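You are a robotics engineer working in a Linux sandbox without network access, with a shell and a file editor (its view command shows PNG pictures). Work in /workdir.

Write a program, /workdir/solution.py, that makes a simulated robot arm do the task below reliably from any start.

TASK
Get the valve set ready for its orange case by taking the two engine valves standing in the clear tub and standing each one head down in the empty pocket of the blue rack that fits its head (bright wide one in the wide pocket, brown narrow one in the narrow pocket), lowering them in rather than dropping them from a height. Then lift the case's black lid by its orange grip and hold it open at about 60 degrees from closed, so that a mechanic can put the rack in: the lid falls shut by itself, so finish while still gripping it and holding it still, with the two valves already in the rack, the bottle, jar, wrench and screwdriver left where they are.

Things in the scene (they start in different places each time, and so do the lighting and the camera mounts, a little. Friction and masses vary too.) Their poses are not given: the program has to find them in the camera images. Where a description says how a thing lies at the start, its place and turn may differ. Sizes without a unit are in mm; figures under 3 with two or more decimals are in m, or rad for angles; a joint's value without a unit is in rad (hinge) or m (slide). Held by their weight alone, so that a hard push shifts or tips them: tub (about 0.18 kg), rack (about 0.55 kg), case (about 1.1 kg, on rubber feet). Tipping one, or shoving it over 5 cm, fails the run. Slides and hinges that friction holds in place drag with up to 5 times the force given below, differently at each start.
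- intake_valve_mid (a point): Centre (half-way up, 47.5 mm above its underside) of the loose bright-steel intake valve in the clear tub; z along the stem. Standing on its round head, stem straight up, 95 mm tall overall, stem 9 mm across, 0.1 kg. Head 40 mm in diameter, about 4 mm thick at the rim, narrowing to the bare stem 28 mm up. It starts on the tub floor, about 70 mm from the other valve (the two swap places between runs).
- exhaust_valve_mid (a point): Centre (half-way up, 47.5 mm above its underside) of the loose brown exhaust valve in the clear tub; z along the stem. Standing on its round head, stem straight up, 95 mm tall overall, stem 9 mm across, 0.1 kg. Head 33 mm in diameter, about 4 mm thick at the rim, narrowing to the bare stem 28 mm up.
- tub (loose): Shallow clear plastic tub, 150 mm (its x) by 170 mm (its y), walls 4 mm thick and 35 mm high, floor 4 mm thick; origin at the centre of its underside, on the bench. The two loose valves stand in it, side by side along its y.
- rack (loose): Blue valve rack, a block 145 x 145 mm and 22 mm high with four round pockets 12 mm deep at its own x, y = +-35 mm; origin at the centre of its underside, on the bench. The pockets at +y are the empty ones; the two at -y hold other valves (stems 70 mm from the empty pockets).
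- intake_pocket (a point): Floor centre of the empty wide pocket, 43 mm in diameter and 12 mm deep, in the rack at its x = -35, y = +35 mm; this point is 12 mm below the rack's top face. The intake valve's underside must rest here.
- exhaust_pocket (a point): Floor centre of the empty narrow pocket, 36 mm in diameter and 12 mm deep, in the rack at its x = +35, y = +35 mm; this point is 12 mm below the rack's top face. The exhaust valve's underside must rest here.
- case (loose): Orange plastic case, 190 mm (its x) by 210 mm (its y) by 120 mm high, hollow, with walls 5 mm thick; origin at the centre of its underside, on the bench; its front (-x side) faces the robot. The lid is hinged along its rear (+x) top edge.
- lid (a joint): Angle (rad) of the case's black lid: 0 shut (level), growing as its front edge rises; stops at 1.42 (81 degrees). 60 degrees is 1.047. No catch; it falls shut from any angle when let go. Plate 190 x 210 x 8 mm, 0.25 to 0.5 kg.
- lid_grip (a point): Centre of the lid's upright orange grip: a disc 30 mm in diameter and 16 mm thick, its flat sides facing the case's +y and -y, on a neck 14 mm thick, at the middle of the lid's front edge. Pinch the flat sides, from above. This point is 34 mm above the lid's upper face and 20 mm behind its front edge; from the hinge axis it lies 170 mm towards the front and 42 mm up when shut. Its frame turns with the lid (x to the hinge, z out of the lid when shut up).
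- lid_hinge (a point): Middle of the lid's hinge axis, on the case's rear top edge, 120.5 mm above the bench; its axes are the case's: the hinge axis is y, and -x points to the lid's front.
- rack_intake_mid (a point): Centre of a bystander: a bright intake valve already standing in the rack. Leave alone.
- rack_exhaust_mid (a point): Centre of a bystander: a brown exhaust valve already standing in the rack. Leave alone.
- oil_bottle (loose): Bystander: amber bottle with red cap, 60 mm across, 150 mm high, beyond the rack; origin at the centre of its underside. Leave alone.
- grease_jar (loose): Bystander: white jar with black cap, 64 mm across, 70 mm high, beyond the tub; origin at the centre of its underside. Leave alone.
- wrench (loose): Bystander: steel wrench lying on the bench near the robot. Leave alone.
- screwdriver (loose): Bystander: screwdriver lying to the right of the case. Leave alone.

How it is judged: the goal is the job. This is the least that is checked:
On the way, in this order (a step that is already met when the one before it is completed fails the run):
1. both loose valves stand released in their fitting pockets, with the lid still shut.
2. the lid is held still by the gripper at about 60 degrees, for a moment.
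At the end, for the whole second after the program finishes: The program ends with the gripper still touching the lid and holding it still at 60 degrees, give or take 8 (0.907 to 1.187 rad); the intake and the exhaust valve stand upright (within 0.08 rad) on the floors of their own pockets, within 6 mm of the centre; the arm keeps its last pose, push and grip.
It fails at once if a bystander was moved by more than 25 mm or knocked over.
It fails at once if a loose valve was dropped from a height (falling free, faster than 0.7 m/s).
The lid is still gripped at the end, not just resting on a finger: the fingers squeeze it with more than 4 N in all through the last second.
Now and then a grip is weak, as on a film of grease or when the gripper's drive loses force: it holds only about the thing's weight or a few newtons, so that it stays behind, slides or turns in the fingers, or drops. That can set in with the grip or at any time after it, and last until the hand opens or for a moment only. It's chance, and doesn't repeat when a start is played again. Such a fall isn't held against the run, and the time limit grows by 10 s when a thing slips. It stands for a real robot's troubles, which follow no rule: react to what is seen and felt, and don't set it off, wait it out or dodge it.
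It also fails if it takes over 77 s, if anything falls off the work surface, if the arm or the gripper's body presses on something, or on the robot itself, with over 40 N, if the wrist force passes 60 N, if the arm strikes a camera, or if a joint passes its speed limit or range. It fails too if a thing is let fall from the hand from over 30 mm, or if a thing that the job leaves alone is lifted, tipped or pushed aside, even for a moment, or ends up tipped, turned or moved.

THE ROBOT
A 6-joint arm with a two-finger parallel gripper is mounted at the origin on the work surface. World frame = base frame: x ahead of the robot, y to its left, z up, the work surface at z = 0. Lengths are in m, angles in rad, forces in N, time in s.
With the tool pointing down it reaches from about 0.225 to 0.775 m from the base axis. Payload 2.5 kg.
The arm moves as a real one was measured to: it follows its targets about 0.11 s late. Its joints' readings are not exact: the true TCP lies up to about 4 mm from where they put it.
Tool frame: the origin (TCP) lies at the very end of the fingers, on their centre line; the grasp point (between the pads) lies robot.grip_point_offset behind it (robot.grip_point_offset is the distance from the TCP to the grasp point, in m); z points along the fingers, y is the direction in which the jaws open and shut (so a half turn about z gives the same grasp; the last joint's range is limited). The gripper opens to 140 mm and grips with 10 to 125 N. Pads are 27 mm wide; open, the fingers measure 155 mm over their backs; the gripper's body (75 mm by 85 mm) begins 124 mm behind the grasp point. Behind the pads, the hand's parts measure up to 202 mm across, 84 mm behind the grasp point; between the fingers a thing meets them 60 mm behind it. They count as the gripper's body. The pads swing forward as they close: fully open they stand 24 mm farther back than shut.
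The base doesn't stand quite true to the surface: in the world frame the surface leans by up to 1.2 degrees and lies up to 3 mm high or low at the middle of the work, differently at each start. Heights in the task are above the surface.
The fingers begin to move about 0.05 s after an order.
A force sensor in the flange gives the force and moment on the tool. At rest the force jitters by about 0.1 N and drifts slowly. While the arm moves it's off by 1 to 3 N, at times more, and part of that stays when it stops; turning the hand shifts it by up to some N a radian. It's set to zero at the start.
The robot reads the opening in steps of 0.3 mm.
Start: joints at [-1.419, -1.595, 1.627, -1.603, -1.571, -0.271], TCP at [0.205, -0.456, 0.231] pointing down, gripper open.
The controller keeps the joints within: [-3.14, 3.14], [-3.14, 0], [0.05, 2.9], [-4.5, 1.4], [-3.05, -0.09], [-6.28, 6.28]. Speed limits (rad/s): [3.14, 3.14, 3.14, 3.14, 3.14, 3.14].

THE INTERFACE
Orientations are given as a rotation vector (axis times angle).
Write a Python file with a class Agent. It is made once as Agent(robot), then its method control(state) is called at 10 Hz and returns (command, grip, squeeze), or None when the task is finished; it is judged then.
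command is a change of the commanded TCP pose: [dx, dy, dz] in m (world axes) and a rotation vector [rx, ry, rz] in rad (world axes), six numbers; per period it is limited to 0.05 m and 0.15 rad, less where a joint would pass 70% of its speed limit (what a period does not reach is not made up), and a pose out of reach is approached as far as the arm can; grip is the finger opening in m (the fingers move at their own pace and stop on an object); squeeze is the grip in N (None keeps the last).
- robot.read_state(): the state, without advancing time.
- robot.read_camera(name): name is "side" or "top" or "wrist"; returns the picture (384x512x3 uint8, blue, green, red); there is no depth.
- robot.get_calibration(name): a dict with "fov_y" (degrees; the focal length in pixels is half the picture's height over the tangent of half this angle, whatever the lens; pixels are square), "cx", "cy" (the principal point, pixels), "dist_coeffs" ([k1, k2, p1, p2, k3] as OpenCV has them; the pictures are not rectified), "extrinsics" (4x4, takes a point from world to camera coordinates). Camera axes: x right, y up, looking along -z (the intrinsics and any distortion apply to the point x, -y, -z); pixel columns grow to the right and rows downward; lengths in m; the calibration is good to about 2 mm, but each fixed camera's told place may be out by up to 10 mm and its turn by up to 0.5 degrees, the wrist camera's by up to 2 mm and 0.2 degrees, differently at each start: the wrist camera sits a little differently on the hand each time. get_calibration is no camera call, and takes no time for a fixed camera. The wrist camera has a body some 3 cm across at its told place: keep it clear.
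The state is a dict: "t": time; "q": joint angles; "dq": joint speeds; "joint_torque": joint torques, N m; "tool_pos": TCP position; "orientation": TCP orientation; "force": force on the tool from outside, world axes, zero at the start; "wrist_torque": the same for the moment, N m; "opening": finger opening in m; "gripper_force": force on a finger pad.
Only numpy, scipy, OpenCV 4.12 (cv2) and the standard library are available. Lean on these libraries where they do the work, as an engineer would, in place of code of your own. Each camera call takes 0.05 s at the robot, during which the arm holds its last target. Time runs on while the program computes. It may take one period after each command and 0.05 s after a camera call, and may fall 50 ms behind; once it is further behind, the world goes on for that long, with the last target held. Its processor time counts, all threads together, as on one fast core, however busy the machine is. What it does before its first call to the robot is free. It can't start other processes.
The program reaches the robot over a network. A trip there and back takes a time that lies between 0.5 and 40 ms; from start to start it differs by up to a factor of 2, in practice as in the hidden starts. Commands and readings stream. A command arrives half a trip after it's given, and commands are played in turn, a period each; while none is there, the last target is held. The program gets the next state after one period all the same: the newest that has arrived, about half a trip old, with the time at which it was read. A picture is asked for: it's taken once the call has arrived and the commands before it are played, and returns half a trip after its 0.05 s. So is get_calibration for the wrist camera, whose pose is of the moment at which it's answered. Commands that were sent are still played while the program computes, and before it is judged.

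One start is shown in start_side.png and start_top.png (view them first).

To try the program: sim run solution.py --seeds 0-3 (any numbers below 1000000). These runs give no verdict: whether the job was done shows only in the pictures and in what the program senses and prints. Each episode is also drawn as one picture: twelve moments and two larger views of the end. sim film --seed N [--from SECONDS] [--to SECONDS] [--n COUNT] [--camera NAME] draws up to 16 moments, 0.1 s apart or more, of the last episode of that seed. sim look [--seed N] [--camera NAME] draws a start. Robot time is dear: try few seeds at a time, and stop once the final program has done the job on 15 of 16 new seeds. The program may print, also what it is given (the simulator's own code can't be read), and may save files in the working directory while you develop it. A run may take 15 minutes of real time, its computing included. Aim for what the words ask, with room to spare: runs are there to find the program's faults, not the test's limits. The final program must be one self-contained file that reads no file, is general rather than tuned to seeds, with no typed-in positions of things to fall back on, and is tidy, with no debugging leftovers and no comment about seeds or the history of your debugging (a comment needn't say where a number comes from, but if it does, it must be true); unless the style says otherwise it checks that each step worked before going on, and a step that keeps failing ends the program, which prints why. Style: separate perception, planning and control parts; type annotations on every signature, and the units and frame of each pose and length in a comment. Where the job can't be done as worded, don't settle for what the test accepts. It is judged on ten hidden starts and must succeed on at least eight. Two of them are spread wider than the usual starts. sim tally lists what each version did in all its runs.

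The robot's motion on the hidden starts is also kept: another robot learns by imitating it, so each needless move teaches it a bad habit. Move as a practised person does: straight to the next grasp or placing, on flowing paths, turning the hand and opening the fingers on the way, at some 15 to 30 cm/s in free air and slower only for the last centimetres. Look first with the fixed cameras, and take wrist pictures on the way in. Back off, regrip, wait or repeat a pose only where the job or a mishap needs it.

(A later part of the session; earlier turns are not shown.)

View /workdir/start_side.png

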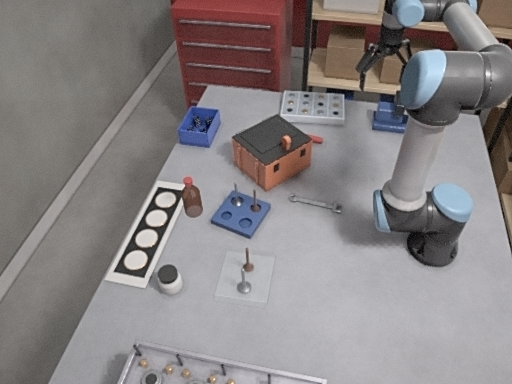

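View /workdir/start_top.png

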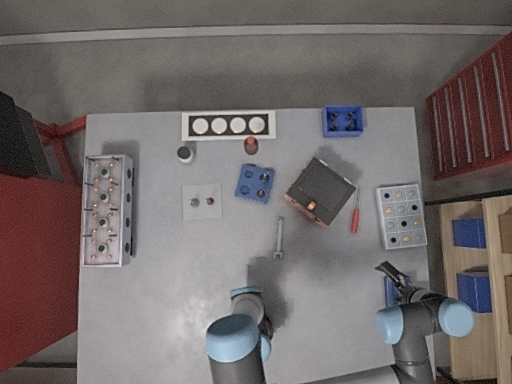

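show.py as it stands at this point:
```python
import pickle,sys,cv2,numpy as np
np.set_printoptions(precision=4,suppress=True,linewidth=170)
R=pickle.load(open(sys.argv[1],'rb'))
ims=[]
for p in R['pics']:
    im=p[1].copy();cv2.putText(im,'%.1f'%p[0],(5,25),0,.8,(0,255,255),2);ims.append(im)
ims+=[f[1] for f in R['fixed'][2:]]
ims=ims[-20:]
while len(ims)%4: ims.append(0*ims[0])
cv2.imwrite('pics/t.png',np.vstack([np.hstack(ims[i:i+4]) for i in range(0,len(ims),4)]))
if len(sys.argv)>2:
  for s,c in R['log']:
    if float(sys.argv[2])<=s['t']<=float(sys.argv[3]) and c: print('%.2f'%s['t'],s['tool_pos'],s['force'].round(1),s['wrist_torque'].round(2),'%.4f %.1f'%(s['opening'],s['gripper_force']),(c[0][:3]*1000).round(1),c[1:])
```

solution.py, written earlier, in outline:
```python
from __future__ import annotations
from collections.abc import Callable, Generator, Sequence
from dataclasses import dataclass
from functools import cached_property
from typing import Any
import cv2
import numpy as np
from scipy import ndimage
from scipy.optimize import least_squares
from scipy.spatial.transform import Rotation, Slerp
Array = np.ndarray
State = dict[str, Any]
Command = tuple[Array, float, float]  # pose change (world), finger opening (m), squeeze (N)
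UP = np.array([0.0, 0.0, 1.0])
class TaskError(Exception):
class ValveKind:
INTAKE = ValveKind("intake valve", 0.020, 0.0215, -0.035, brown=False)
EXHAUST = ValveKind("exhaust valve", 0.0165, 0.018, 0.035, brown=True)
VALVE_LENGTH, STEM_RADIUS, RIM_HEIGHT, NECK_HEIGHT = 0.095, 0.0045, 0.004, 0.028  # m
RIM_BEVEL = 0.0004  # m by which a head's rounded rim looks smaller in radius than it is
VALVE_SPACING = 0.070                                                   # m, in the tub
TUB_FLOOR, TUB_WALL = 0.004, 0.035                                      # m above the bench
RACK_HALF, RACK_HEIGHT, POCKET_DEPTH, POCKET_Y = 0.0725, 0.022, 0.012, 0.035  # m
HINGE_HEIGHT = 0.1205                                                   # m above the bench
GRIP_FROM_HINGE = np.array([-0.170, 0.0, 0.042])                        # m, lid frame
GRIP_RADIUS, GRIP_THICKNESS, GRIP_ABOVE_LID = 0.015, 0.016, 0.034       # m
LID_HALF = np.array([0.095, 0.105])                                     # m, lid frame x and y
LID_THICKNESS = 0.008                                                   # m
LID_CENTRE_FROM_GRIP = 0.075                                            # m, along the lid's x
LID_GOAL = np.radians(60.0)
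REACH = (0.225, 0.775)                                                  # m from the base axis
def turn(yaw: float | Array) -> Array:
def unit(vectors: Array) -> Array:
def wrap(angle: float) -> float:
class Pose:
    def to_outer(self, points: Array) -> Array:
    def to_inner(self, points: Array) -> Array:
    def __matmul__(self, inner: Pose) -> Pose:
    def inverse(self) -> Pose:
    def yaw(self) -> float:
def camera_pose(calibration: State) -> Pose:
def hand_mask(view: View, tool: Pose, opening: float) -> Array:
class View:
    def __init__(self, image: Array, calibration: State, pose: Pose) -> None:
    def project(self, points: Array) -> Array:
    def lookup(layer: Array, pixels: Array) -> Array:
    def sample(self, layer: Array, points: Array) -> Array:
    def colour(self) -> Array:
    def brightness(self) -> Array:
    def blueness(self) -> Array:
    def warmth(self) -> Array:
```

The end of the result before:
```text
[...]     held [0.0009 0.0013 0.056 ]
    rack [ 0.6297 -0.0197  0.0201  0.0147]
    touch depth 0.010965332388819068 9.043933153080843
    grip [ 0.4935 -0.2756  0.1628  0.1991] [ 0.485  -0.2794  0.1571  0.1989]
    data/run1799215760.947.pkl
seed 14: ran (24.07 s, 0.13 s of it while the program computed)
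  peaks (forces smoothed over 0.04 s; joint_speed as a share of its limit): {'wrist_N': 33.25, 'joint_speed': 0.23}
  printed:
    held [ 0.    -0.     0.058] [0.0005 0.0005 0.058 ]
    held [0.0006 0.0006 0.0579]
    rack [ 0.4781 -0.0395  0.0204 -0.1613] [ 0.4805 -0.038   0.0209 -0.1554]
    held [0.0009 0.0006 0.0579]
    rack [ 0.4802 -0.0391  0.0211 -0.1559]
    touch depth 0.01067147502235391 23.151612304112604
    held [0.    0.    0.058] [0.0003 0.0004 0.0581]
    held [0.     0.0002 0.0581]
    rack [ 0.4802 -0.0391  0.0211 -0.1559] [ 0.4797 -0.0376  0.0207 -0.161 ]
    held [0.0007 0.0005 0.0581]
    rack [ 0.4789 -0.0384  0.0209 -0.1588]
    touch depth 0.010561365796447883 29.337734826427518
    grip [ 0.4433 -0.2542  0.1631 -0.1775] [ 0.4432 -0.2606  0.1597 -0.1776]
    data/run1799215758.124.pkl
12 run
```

```bash
cd /workdir; cat > ins.py <<'E'
import pickle,sys,numpy as np
np.set_printoptions(precision=1,suppress=True,linewidth=200)
for f in sys.argv[1:]:
    R=pickle.load(open(f,'rb'));L=[x for x in R['log'] if x[1]]
    print(f)
    k=[i for i,(s,c) in enumerate(L) if abs(c[0][2]+.0015)<1e-6]
    for seg in np.split(k,np.where(np.diff(k)>1)[0]+1):
        r=range(seg[0],min(seg[-1]+3,len(L)))
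        print(' z ',np.array([L[i][0]['tool_pos'][2]*1e3 for i in r]));print(' fz',np.array([L[i][0]['force'][2] for i in r]));print(' g ',np.array([L[i][0]['gripper_force'] for i in r]))
E
python3 ins.py data/run1799215700.125.pkl data/run1799215696.499.pkl data/run1799215736.167.pkl data/run1799215754.081.pkl; python3 show.py data/run1799215696.499.pkl 13 16; cp pics/t.png pics/t6.png;  python3 show.py data/run1799215706.171.pkl
```

View /workdir/pics/t6.png

View /workdir/pics/t.png

```text
data/run1799215700.125.pkl
 z  [82.1 78.5 76.4 74.8 73.3 71.8 70.3 68.8 67.3 65.8 64.3 63.  61.5 60.  58.5 57.4 56.8]
 fz [-0.8 -2.  -1.6 -1.5 -1.7 -2.  -1.  -1.5 -1.3 -1.3 -1.2  0.9  1.4  1.7  1.5 17.9 -1.5]
 g  [18.  18.  18.  18.  18.  18.  18.  18.  18.  18.  18.  18.6 19.3 19.9 20.6 22.5  0. ]
 z  [81.2 77.4 75.1 73.6 72.1 70.6 69.1 67.6 66.1 64.6 63.2 62.7]
 fz [-1.5 -2.5 -1.5 -1.3 -1.4 -1.3 -1.3 -1.4 -1.9 -1.8 11.9 -1.7]
 g  [19.  19.  19.  19.  19.  19.  19.  19.  19.  19.  20.3  0. ]
data/run1799215696.499.pkl
 z  [86.9 83.1 80.9 79.4 77.9 76.4 74.9 73.4 71.9 70.4 68.8 67.4 65.9 64.4 62.9 62.2 61.9]
 fz [-0.8 -0.7 -1.5 -0.6 -0.5 -0.4 -0.3  0.   0.  -0.4 -0.3 -0.6 -0.8 -1.3 -1.2 12.2  0.2]
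 g  [19.2 19.2 19.2 19.2 19.2 19.2 19.2 19.2 19.2 19.2 19.2 19.2 19.2 19.2 19.2 20.3  0. ]
data/run1799215736.167.pkl
 z  [86.2 82.5 80.4 78.9 77.4 75.9 74.4 72.9 71.4 69.9 68.4 66.9 65.4 63.9 62.6 61.2 59.7 58.2 57.3 56.8]
 fz [-0.5 -1.1 -0.6 -0.7  0.8 -0.3 -0.5  0.7 -0.4 -1.  -0.5 -0.3 -0.4  0.9  0.9  1.4  0.9  0.7 13.8 -0.7]
 g  [14.4 14.4 14.4 14.4 14.4 14.4 14.4 14.4 14.4 14.4 14.4 14.4 14.4 14.7 14.4 14.4 14.4 14.4 18.2  0. ]
 z  [85.1 81.2 78.9 77.4 75.9 74.4 72.9 71.4 69.9 68.4 66.9 66.  65.5]
 fz [-1.1 -1.4 -1.1 -1.2 -0.7 -0.9 -0.9 -1.  -0.6 -0.9 -0.5 12.9 -0.9]
 g  [20.3 20.3 20.3 20.3 20.3 20.3 20.3 20.3 20.3 20.3 20.3 21.5  0. ]
data/run1799215754.081.pkl
 z  [88.6 85.8 83.9 82.4 80.9 79.4 77.9 76.4 74.9 73.4 71.9 70.4 70. ]
 fz [-0.7 -0.4 -0.3 -0.2  0.   0.2 -0.3 -0.5 -0.3 -0.5 -0.2  6.5 -0.5]
 g  [18.3 18.3 18.3 18.3 18.3 18.3 18.3 18.3 18.3 18.3 18.3 19.1  0. ]
 z  [89.1 86.3 84.4 82.9 81.4 79.9 78.4 76.9 75.4 73.9 72.4 70.9 69.4 68.1 66.6 65.1 63.6 62.8 62.1]
 fz [-0.2 -0.9 -0.8 -0.9 -0.7 -0.8 -0.7 -0.7 -0.6 -0.7  0.4  0.1  1.3  2.9  3.1  3.1  3.1 24.  -1.3]
 g  [18.8 18.8 18.8 18.8 18.8 18.8 18.8 18.8 18.8 18.8 18.8 18.8 18.9 19.6 20.3 20.9 21.6 23.7  0. ]
13.03 [0.3882 0.3886 0.0634] [-4.  -1.3 -0.6] [-0.06  0.14 -0.1 ] 0.0319 0.0 [0. 0. 0.] (0.0, 18.0)
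13.12 [0.3883 0.3887 0.0628] [-5.3  1.2  2.9] [ 0.21  0.3  -0.11] 0.0078 19.1 [0. 0. 0.] (0.0, 18.0)
13.22 [0.3884 0.3888 0.0628] [-4.4 -1.8  1. ] [-0.11  0.21 -0.1 ] 0.0078 19.9 [0.  0.  1.2] (0.0, 18.0)
13.32 [0.3883 0.3887 0.0629] [-3.8 -1.4 -1.2] [-0.03  0.11 -0.1 ] 0.0078 19.7 [0.  0.  8.4] (0.0, 18.0)
13.43 [0.3882 0.3886 0.0641] [-4.2 -1.2 -2.1] [-0.02  0.13 -0.11] 0.0088 4.3 [ 0.   0.  13.9] (0.0, 18.0)
13.53 [0.3881 0.3886 0.0707] [-4.6 -0.9 -2. ] [-0.05  0.15 -0.11] 0.0088 3.3 [ 0.   0.  13.9] (0.0, 18.0)
13.62 [0.3883 0.3887 0.0827] [-4. -1. -1.] [-0.09  0.11 -0.11] 0.0088 2.4 [ 0.8 -0.7  8.4] (0.0, 18.0)
13.72 [0.3885 0.3887 0.0961] [-3.1 -1.2 -0.2] [-0.05  0.11 -0.09] 0.0085 2.7 [ 6.1 -5.7  1.2] (0.0, 18.0)
```

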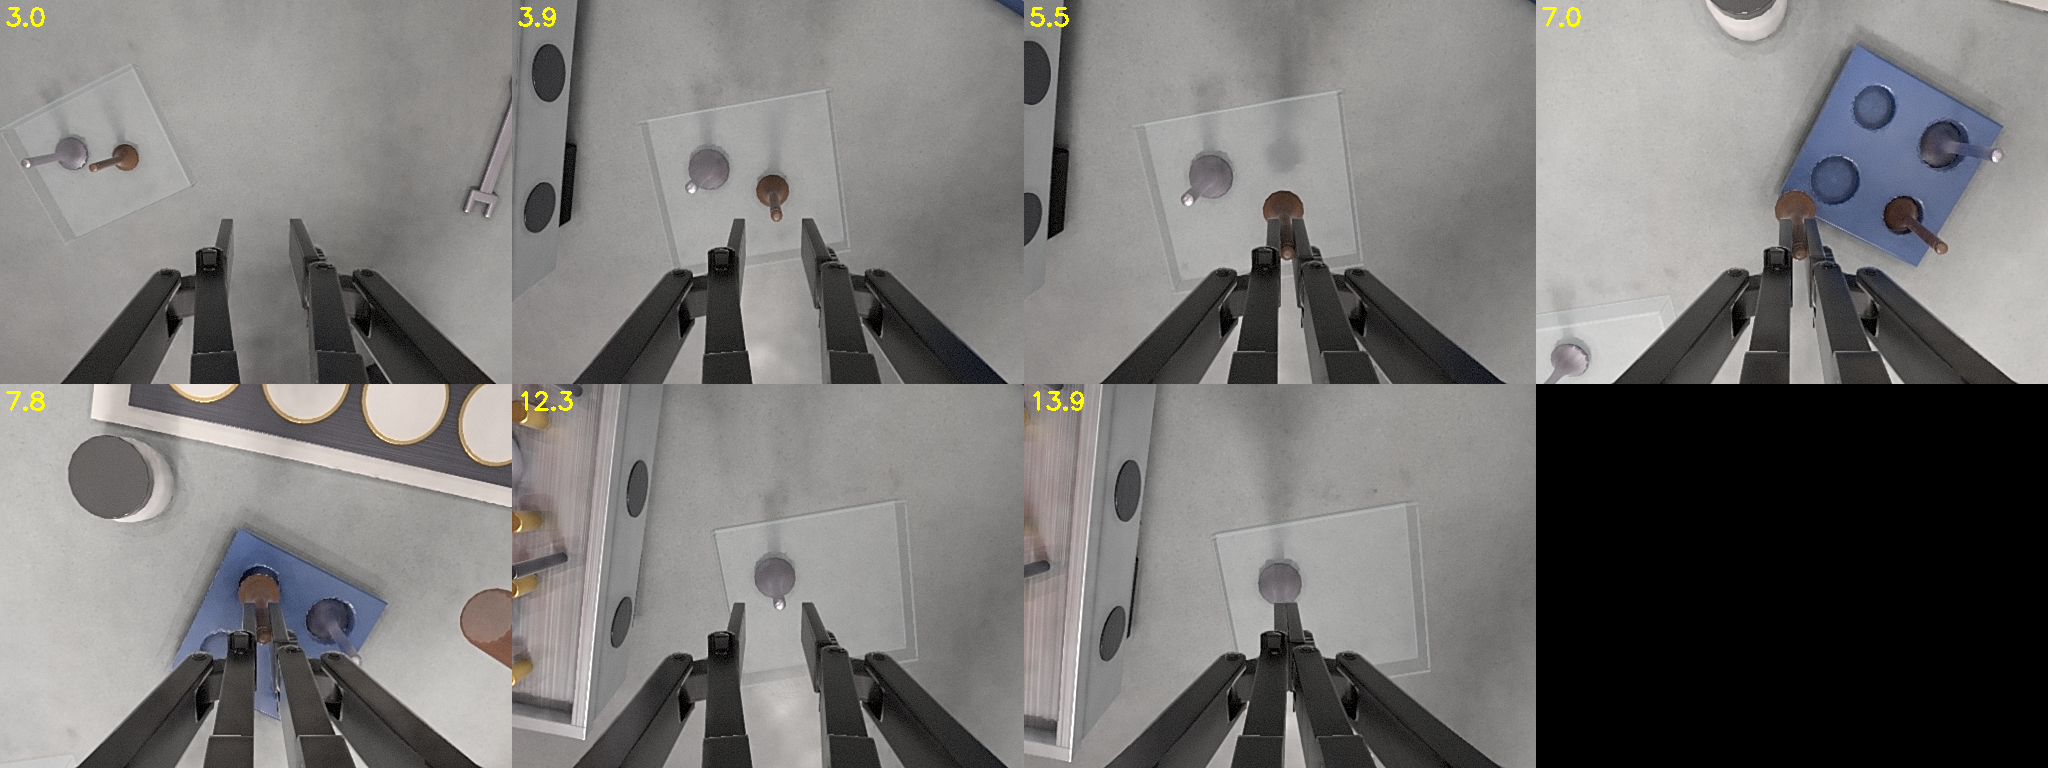

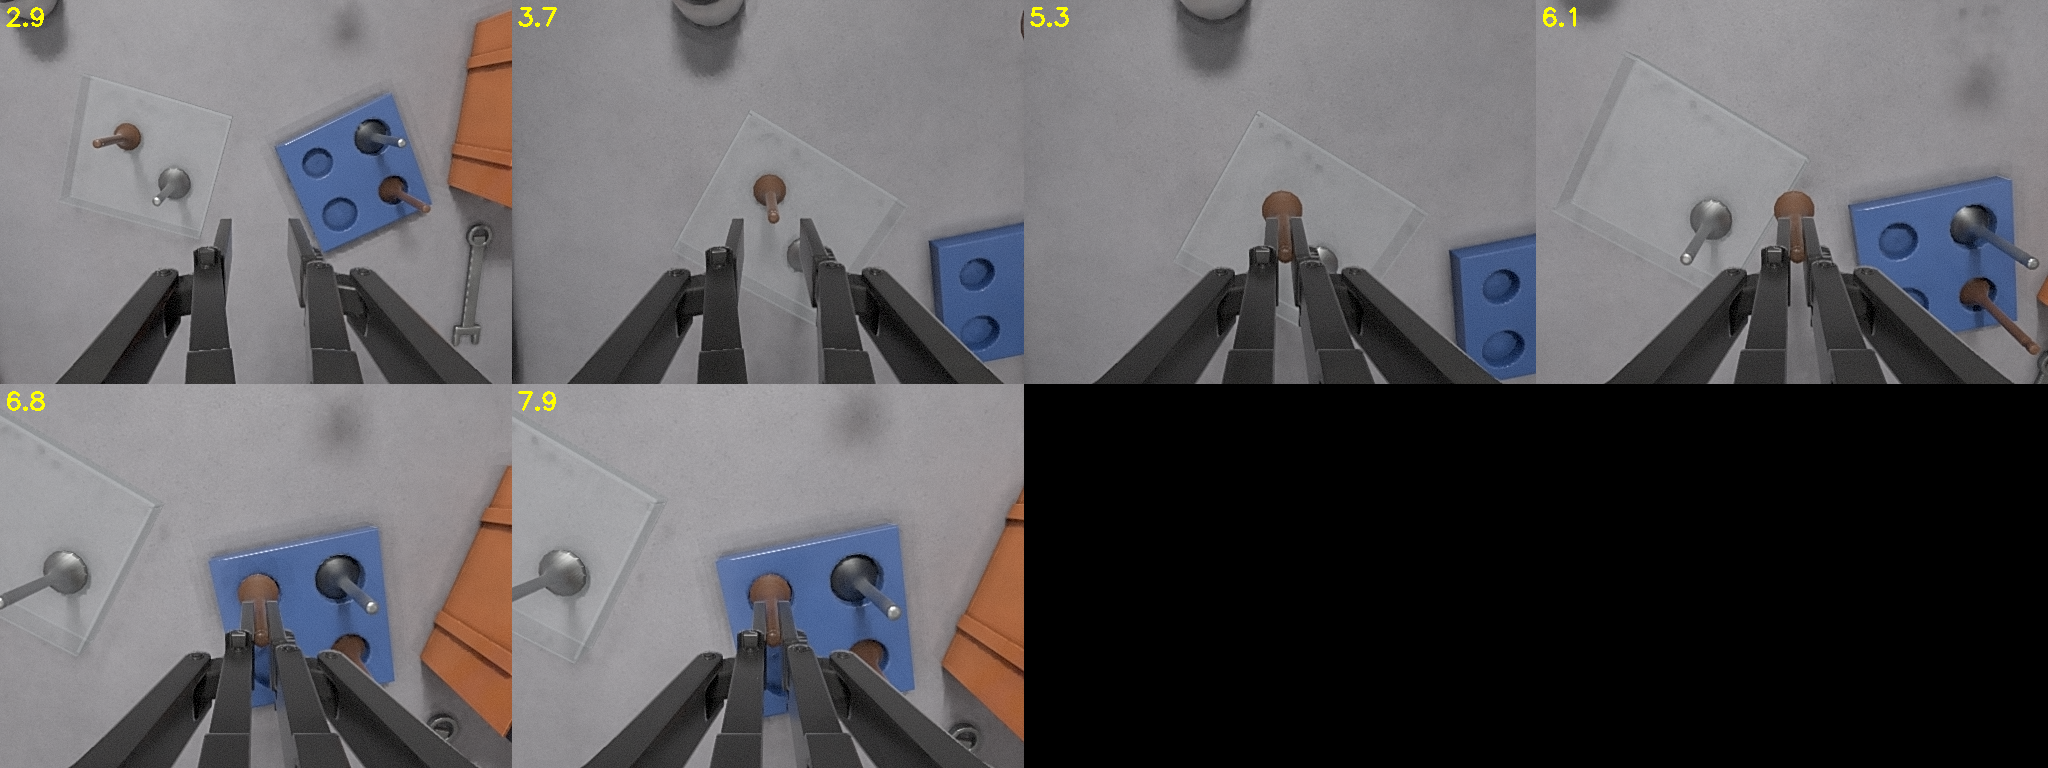

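```bash
cd /workdir; sim film --seed 12 --from 14.2 --to 15.7 --n 12 --camera wrist; cat > ev.py <<'E'
from solution import *
import solution as S
import pickle,glob,re
np.set_printoptions(precision=1,suppress=True,linewidth=200)
def views(R):
    out=[]
    for t,im,cp,cr,tp,tr,o in R['pics']:
        v=View(im,R['lens'],Pose(cp,cr));tool=Pose(tp,tr);v.visible=hand_mask(v,tool,o);v.t=t;v.tool=tool;out.append(v)
    return out
runs=[]
for blk in open('run2.txt').read().split('seed ')[1:]:
    f=re.search(r'data/\S+',blk).group(0);R=pickle.load(open(f,'rb'))
    racks=[np.array(m.split(),float) for m in re.findall(r'rack \[([^\]]*)\]\n',blk)]
    g=re.findall(r'grip \[[^\]]*\] \[([^\]]*)\]',blk)
    runs.append((blk.split(':')[0],R,views(R),racks,np.array(g[0].split(),float) if g else None))
if __name__=='__main__':
  for seed,R,V,racks,g in runs:
    L=[x for x in R['log'] if x[1]]
    k=[i for i,(s,c) in enumerate(L) if abs(c[0][2]+.0015)<1e-6]
    for j,seg in enumerate(np.split(k,np.where(np.diff(k)>1)[0]+1)):
        kind=(EXHAUST,INTAKE)[j]
        fz=np.array([L[i][0]['force'][2] for i in range(seg[0],seg[-1]+2) if i<len(L)]);z=np.array([L[i][0]['tool_pos'][2] for i in range(seg[0],seg[-1]+2) if i<len(L)])
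        if len(z)<8: continue
        d=fz-np.median(fz[:8]); i=len(d)-1
        while d[i-1]>1.2: i-=1
        true=z[i]+.0004-(racks[j][2]-.012)
        vs=V[2:4] if j==0 else V[6:8]
        e=[measure_held_valve(v,v.tool,kind,np.array([0,0,.058]),.03) for v in vs]
        pre=[V[0],V[1]] if j==0 else [V[0],V[5]]
        b=vs[0].tool.to_outer(np.array([0,0,.058]));gz=[s['tool_pos'] for s,c in L if c[1]==0 and s['t']<vs[0].t-.45][-1]
        b=gz-[0,0,.058]
        x,sh=fit_outline(pre,lambda v,eye:valve_outline(kind,v,UP,eye)[:1],b,np.array([.01,.01,.02]),(6,3,2,2))
        x1,sh=fit_outline(pre[1:],lambda v,eye:valve_outline(kind,v,UP,eye)[:1],b,np.array([.01,.01,.02]),(4,2,2))
        print(seed,kind.name[:3],'true %.1f'%(true*1e3),'radius',np.array([(a[2]-true)*1e3 if a is not None else np.nan for a in e]),'2view %.1f 1view %.1f'%((gz[2]-x[2]-true)*1e3,(gz[2]-x1[2]-true)*1e3), 'open',[round(L[i][0]['opening']*1e3,1) for i in (seg[0],seg[-1])])
E
python3 ev.py
```

```text
picture: /workdir/pics/part_0_12.png
3 exh true 57.9 radius [-1.8 -0.2] 2view 2.0 1view -0.2 open [7.8, 7.8]
3 int true 58.5 radius [-3.6 -4. ] 2view -0.1 1view -3.7 open [7.8, 7.8]
4 exh true 63.1 radius [ 0.2 -0.4] 2view 4.0 1view 0.7 open [7.8, 7.8]
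4 int true 62.6 radius [-2.7 -3.1] 2view 3.7 1view -3.5 open [7.8, 7.8]
5 exh true 56.7 radius [-2.1 -2.3] 2view -1.8 1view -3.2 open [8.1, 8.1]
5 int true 56.5 radius [-3.3 -3.5] 2view -1.7 1view -4.6 open [8.1, 8.1]
6 exh true 52.7 radius [ 0.  -0.1] 2view -1.8 1view -0.4 open [7.8, 7.8]
8 exh true 58.6 radius [-1.4  0. ] 2view 2.4 1view -0.9 open [7.8, 7.8]
8 int true 60.0 radius [-3.7 -3.9] 2view -0.1 1view -5.1 open [7.8, 7.8]
9 exh true 58.0 radius [1.8 1.3] 2view 3.3 1view -1.6 open [7.8, 7.8]
9 int true 60.9 radius [-5.4 -6. ] 2view 1.1 1view -6.0 open [7.8, 7.8]
10 exh true 49.7 radius [7.5 7.3] 2view 7.7 1view 4.7 open [8.1, 8.1]
10 int true 57.7 radius [-2.7 -2.8] 2view 0.5 1view -5.4 open [7.8, 7.8]
11 exh true 58.2 radius [1.5 0. ] 2view 0.4 1view 1.7 open [7.8, 7.8]
11 int true 59.3 radius [-0.9 -0.9] 2view 0.6 1view -4.4 open [7.8, 7.8]
12 exh true 61.0 radius [0.8 0. ] 2view 3.1 1view 1.1 open [7.8, 7.8]
12 int true 60.1 radius [5.4 5.6] 2view 2.6 1view -5.7 open [7.8, 7.8]
13 exh true 55.9 radius [-1.   1.4] 2view 4.3 1view -2.4 open [7.8, 7.8]
13 int true 57.6 radius [-5.7 -8. ] 2view 2.5 1view -7.6 open [7.8, 7.8]
14 exh true 59.7 radius [-1.9 -2.4] 2view 4.0 1view -1.7 open [7.8, 7.8]
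14 int true 59.9 radius [-1.6 -3.3] 2view 3.1 1view -4.1 open [7.8, 7.8]
```

View /workdir/pics/part_0_12.png

```bash
cd /workdir; cat > t6.py <<'E'
from ev import *
rows=[]
for seed,R,V,racks,g in runs:
    if len(V)<11: continue
    z=lambda im:cv2.resize(im[175:275,222:296],None,fx=4,fy=4,interpolation=cv2.INTER_CUBIC)
    rows.append(np.hstack([z(V[i].image) for i in (3,7,8)]))
rows=rows[:9]
cv2.imwrite('pics/t.png',np.vstack([np.hstack(rows[i:i+2]) for i in (0,2,4,6)]))
E
python3 t6.py
```

View /workdir/pics/t.png

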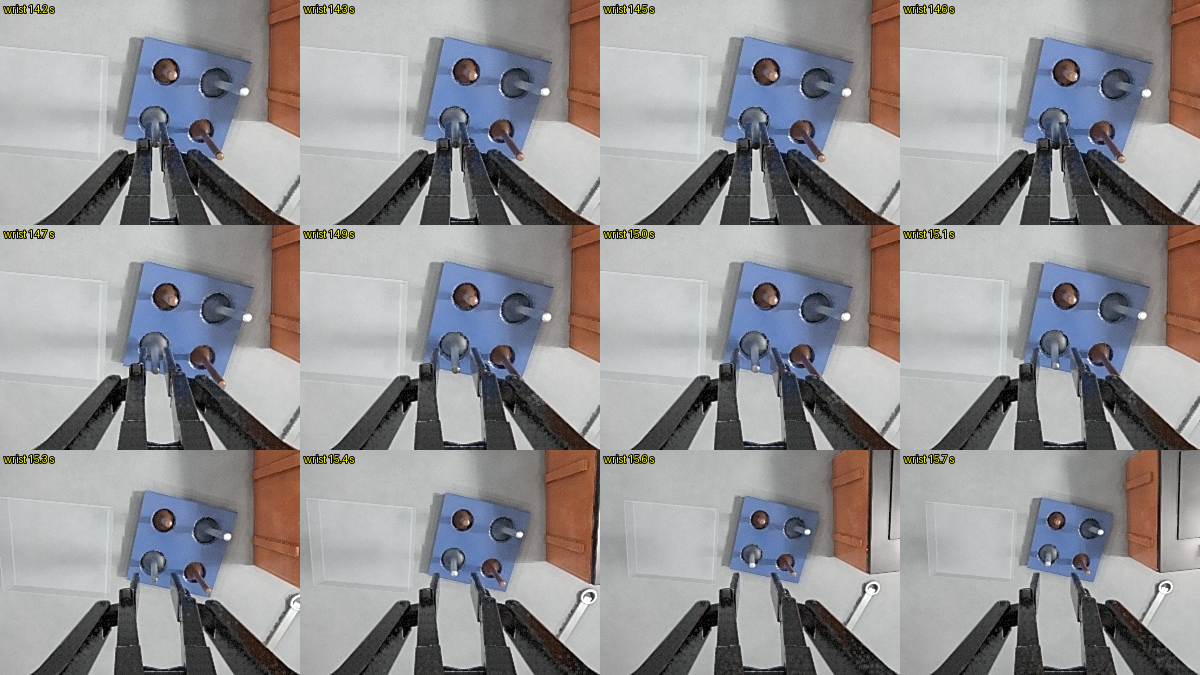

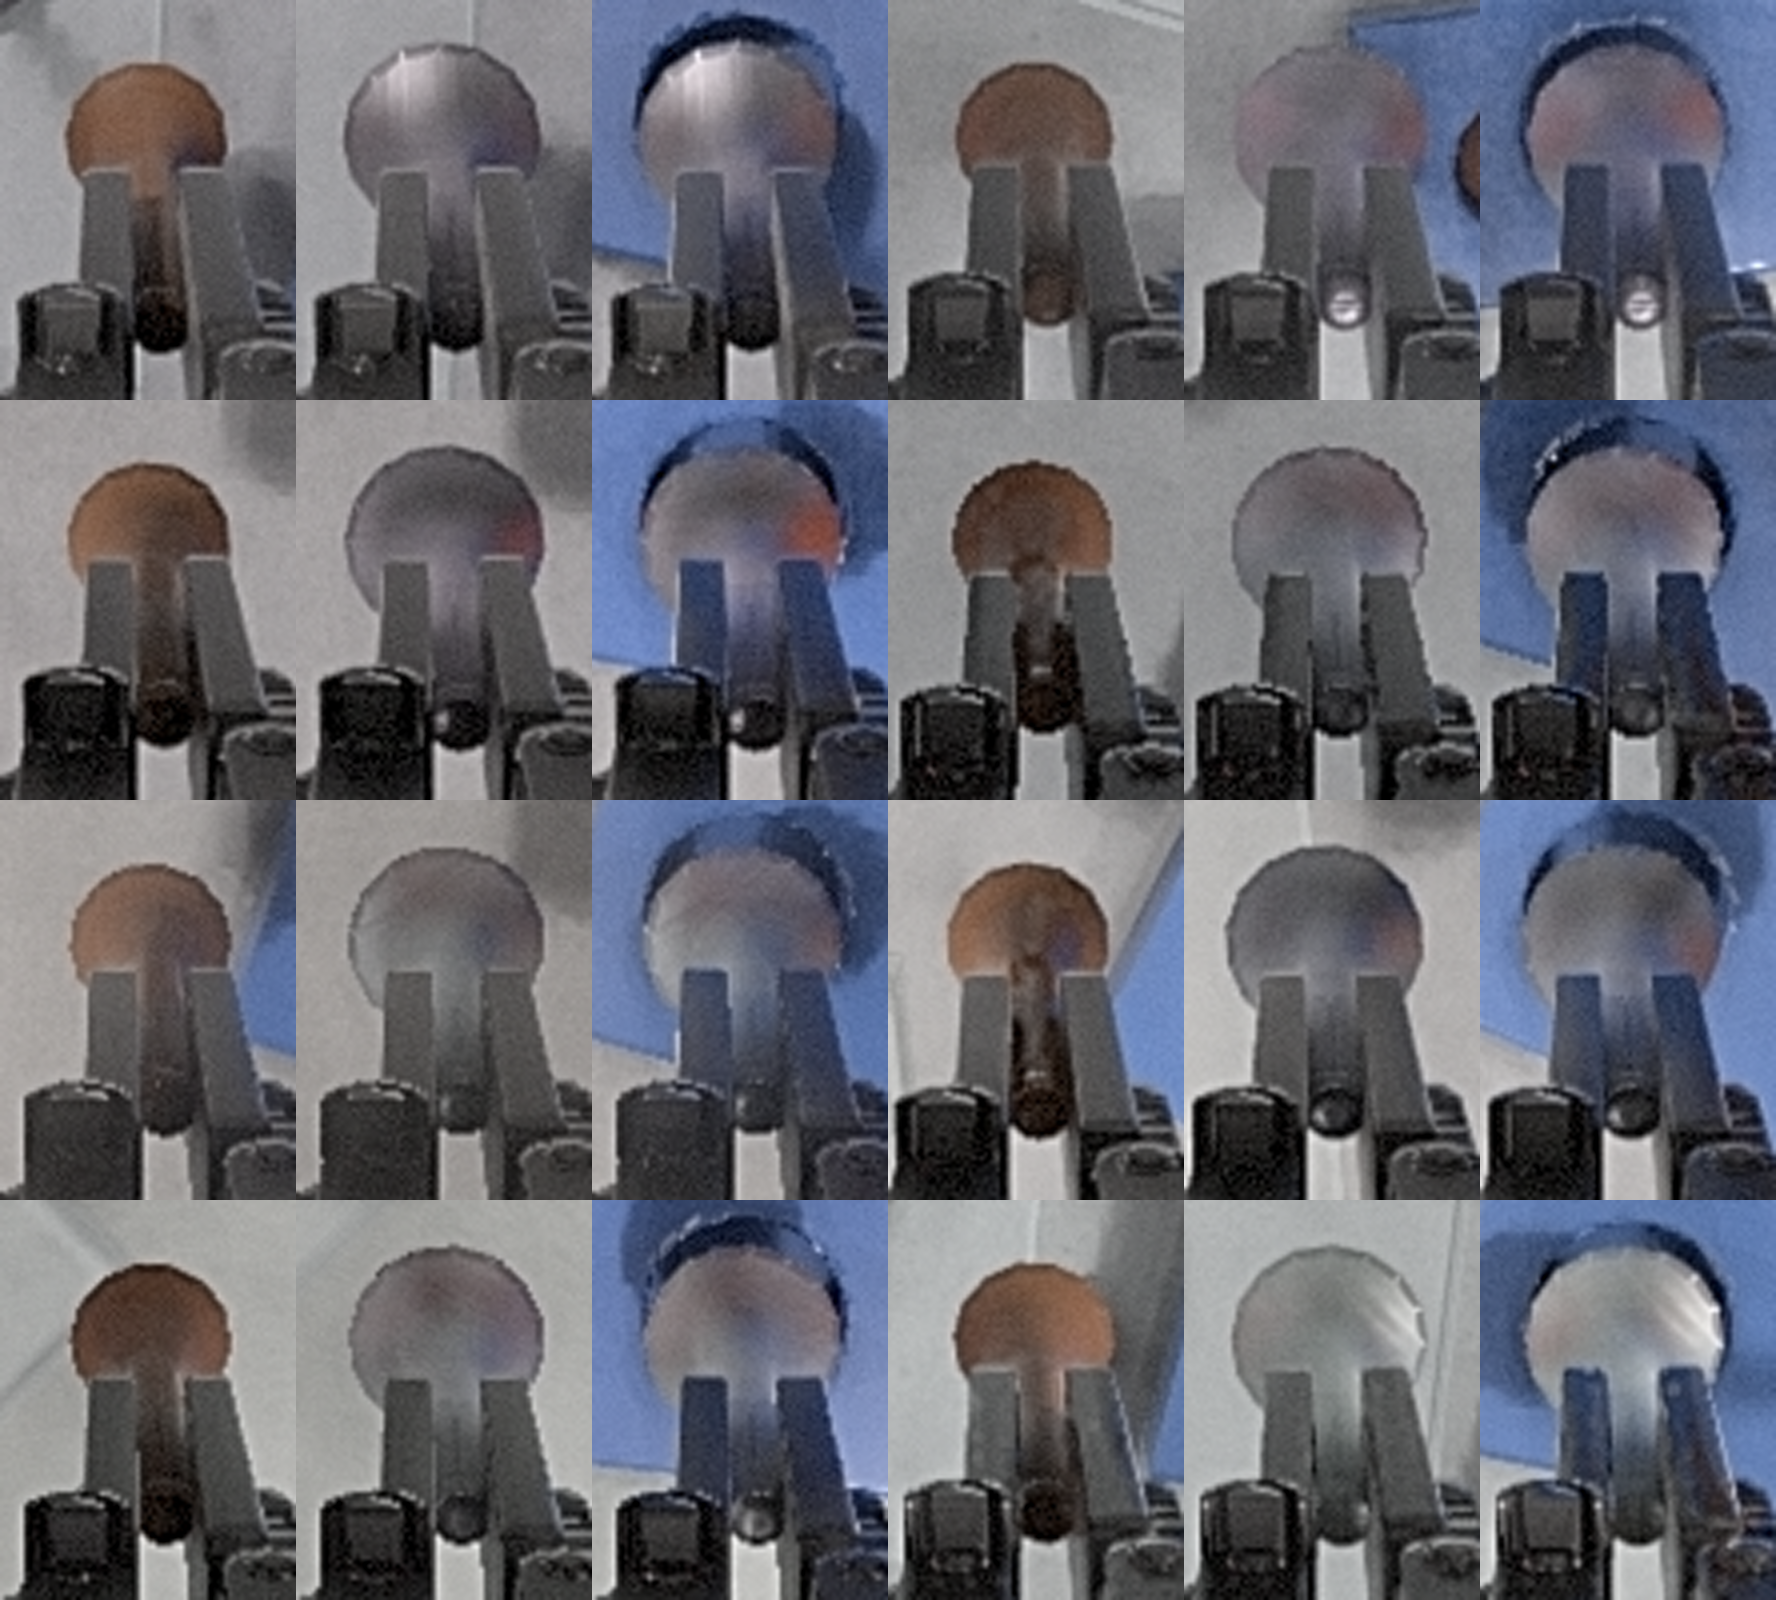

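```bash
cd /workdir; cat > t7.py <<'E'
from ev import *
def mkout(mode,four,grow):
    def outline(values,eye):
        pose=level_pose(values)
        pts,n=rectangle(np.full(2,RACK_HALF),20)
        vis=np.sum((pose.to_inner(eye)-pts)*n,-1)>0 
        vis=VIS[0] if VIS[0] is not None else vis
        ring=circle(28)
        P=[(k.pocket_radius,k.pocket_x,POCKET_Y) for k in (INTAKE,EXHAUST)]
        if four: P+=[(k.pocket_radius,-k.pocket_x,-POCKET_Y) for k in (INTAKE,EXHAUST)]
        rims=np.vstack([ring*(r+grow)+[x,y,0] for r,x,y in P])
        E=[Edges(pose.to_outer(rims),np.vstack([ring]*len(P))@pose.rotation.T,'brightness',1)]
        N=n@pose.rotation.T
        if mode=='old': E.append(Edges(pose.to_outer(pts),N,'blueness',-1,.03))
        elif mode!='none':
            E.append(Edges(pose.to_outer(pts[~vis]),N[~vis],'blueness',-1,.03))
            if vis.any() and mode=='top': E.append(Edges(pose.to_outer(pts[vis]),N[vis],'brightness',-1))
            if vis.any() and mode=='warm': E.append(Edges(pose.to_outer(pts[vis]-RACK_HEIGHT*UP),N[vis],'warmth',1,.01))
        return E
    return outline
VIS=[None]
for mode,four,grow in [('old',0,0),('old',1,0),('drop',1,0),('drop',1,.0004),('top',1,0),('top',1,.0004),('warm',1,0),('none',1,.0004)]:
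    out=[];zs=[]
    for seed,R,V,racks,g in runs:
        res={}
        for i in (3,4,7,8):
            if i>=len(V): continue
            v=V[i];kind=EXHAUST if i<5 else INTAKE
            hide_held_valve(v,v.tool,kind,np.array([.0006,.0003,.058]))
            pts,n=rectangle(np.full(2,RACK_HALF),20);VIS[0]=np.sum((level_pose(racks[0]).to_inner(v.pose.position)-pts)*n,-1)>0
            x,sh=fit_outline([v],mkout(mode,four,grow),racks[0],np.array([.003,.003,.002,.01]),(4,2,2))
            res[i]=x
        pk=lambda x:level_pose(x).to_outer(np.array([.035,.035,0]))*1e3
        if 8 in res: out.append(np.r_[pk(res[4])-pk(res[8]),pk(res[3])-pk(res[8])])
        elif seed=='7': s7=(pk(res[3]),pk(res[4]))
    out=np.array(out);print(mode,four,grow,'mean',out.mean(0),'sd',out.std(0).round(2).tolist(),'max',abs(out).max(0),s7)
# lid
for seed,R,V,racks,g in runs:
    if g is None: continue
    a,b=V[9],V[10]
    def lo(v,eye):
        pose=level_pose(v);p,n=rectangle(LID_HALF-v[4],16);p=p+[LID_CENTRE_FROM_GRIP,0,-GRIP_ABOVE_LID]
        return [Edges(pose.to_outer(p),n@pose.rotation.T,'brightness',1)]
    x,sh=fit_outline([a,b],lo,np.r_[g,0],np.array([.01,.01,.01,.03,.003]),(5,3,2,2))
    y,sh2=fit_outline([a],lo,np.r_[g,0.0005],np.array([.01,.01,.01,.03,.00001]),(5,3,2,2))
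    print(seed,g*1e3,x*1e3,round(sh,2),y[2]*1e3,round(sh2,2),racks[-1][2]*1e3)
E
python3 t7.py
```

```text
old 0 0 mean [ 0.6 -0.4 -0.3  0.6  0.4  0. ] sd [0.24, 0.17, 0.52, 0.89, 0.73, 0.96] max [1.2 0.7 1.4 2.6 1.2 2.3] (array([498.9,  29.6,  20.5]), array([500.8,  30.4,  21.4]))
old 1 0 mean [ 0.6 -0.4 -0.1  0.6  0.5  0.2] sd [0.21, 0.14, 0.55, 0.84, 0.69, 0.82] max [1.  0.6 1.2 2.4 1.4 2.1] (array([499. ,  29.5,  20.4]), array([500.9,  30.6,  22.3]))
drop 1 0 mean [ 0.3 -0.4 -0.2  0.4  0.1 -0.3] sd [0.25, 0.15, 0.55, 0.6, 0.85, 0.49] max [0.7 0.7 0.9 1.5 1.8 1.1] (array([498.9,  29.3,  19.9]), array([498.6,  29.7,  21.8]))
drop 1 0.0004 mean [ 0.  -0.3 -0.1  0.3  0.  -0.4] sd [0.2, 0.19, 0.56, 0.49, 0.9, 0.47] max [0.3 0.9 1.2 1.2 2.2 1.1] (array([498.7,  29. ,  19.4]), array([498.3,  29.6,  21.5]))
top 1 0 mean [-1.  -0.4 -0.5  0.2  0.1 -0.3] sd [0.34, 0.28, 0.79, 0.54, 0.96, 0.77] max [1.9 1.1 2.1 1.  1.7 1.5] (array([499. ,  29.6,  20.3]), array([498. ,  29.4,  21.2]))
top 1 0.0004 mean [-0.9 -0.3 -0.3  0.1  0.2 -0.3] sd [0.33, 0.28, 0.73, 0.5, 0.94, 0.68] max [1.8 1.  1.8 1.1 1.7 1.4] (array([498.8,  29.5,  20. ]), array([497.9,  29.4,  21.1]))
warm 1 0 mean [-1.4 -0.4 -0.5 -0.1 -0.7 -1.4] sd [0.61, 0.4, 0.51, 0.52, 1.27, 0.57] max [2.3 1.5 1.4 1.5 3.7 2.3] (array([498.5,  28.8,  19.3]), array([497.9,  29.4,  21. ]))
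none 1 0.0004 mean [ 0.1 -0.2  0.5  0.4  0.2  0.2] sd [0.23, 0.29, 0.63, 0.51, 0.89, 0.69] max [0.5 0.7 1.4 1.4 2.1 1.7] (array([498.7,  29.1,  19.7]), array([498.1,  29.1,  20.6]))
3 [ 440.8 -222.1  153.1 -728.8] [ 441.1 -221.8  154.  -731.6    0.3] 0.89 154.65047212976313 0.95 17.1
4 [ 476.7 -145.7  158.8 -209.4] [ 477.1 -146.1  156.3 -214.1   -1. ] 0.82 160.39285174596475 0.97 23.2
5 [ 488.6 -223.1  152.2  -81.3] [ 488.3 -222.8  154.1  -81.9    0.6] 0.99 153.77102267686 1.0 18.5
8 [ 400.1 -221.9  158.5   13.8] [ 399.8 -221.7  159.9   11.9    0.4] 1.0 160.0138830387049 1.0 22.4
9 [ 458.2 -324.7  159.7 -226. ] [ 458.6 -325.8  153.6 -227.2   -2. ] 0.8 161.14775130265372 0.94 18.0
10 [ 499.9 -201.7  155.7   46.5] [ 499.6 -200.9  159.    44.7    1.3] 0.83 157.41881556729777 1.0 20.7
11 [ 423.4 -205.7  152.1  352.2] [ 423.  -207.4  156.5  361.3    0.8] 0.8 153.32777076818036 0.98 16.9
12 [ 511.  -150.   161.9  335. ] [ 511.6 -150.4  158.5  333.7   -1.2] 0.85 163.43566528233316 0.94 21.7
13 [ 485.  -279.4  157.1  198.9] [ 484.9 -280.   157.9  204.2   -0. ] 0.8 158.76403170379697 0.86 20.1
14 [ 443.2 -260.6  159.7 -177.6] [ 444.1 -261.8  153.7 -177.2   -2.1] 0.88 161.2774139279002 0.86 20.9
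```

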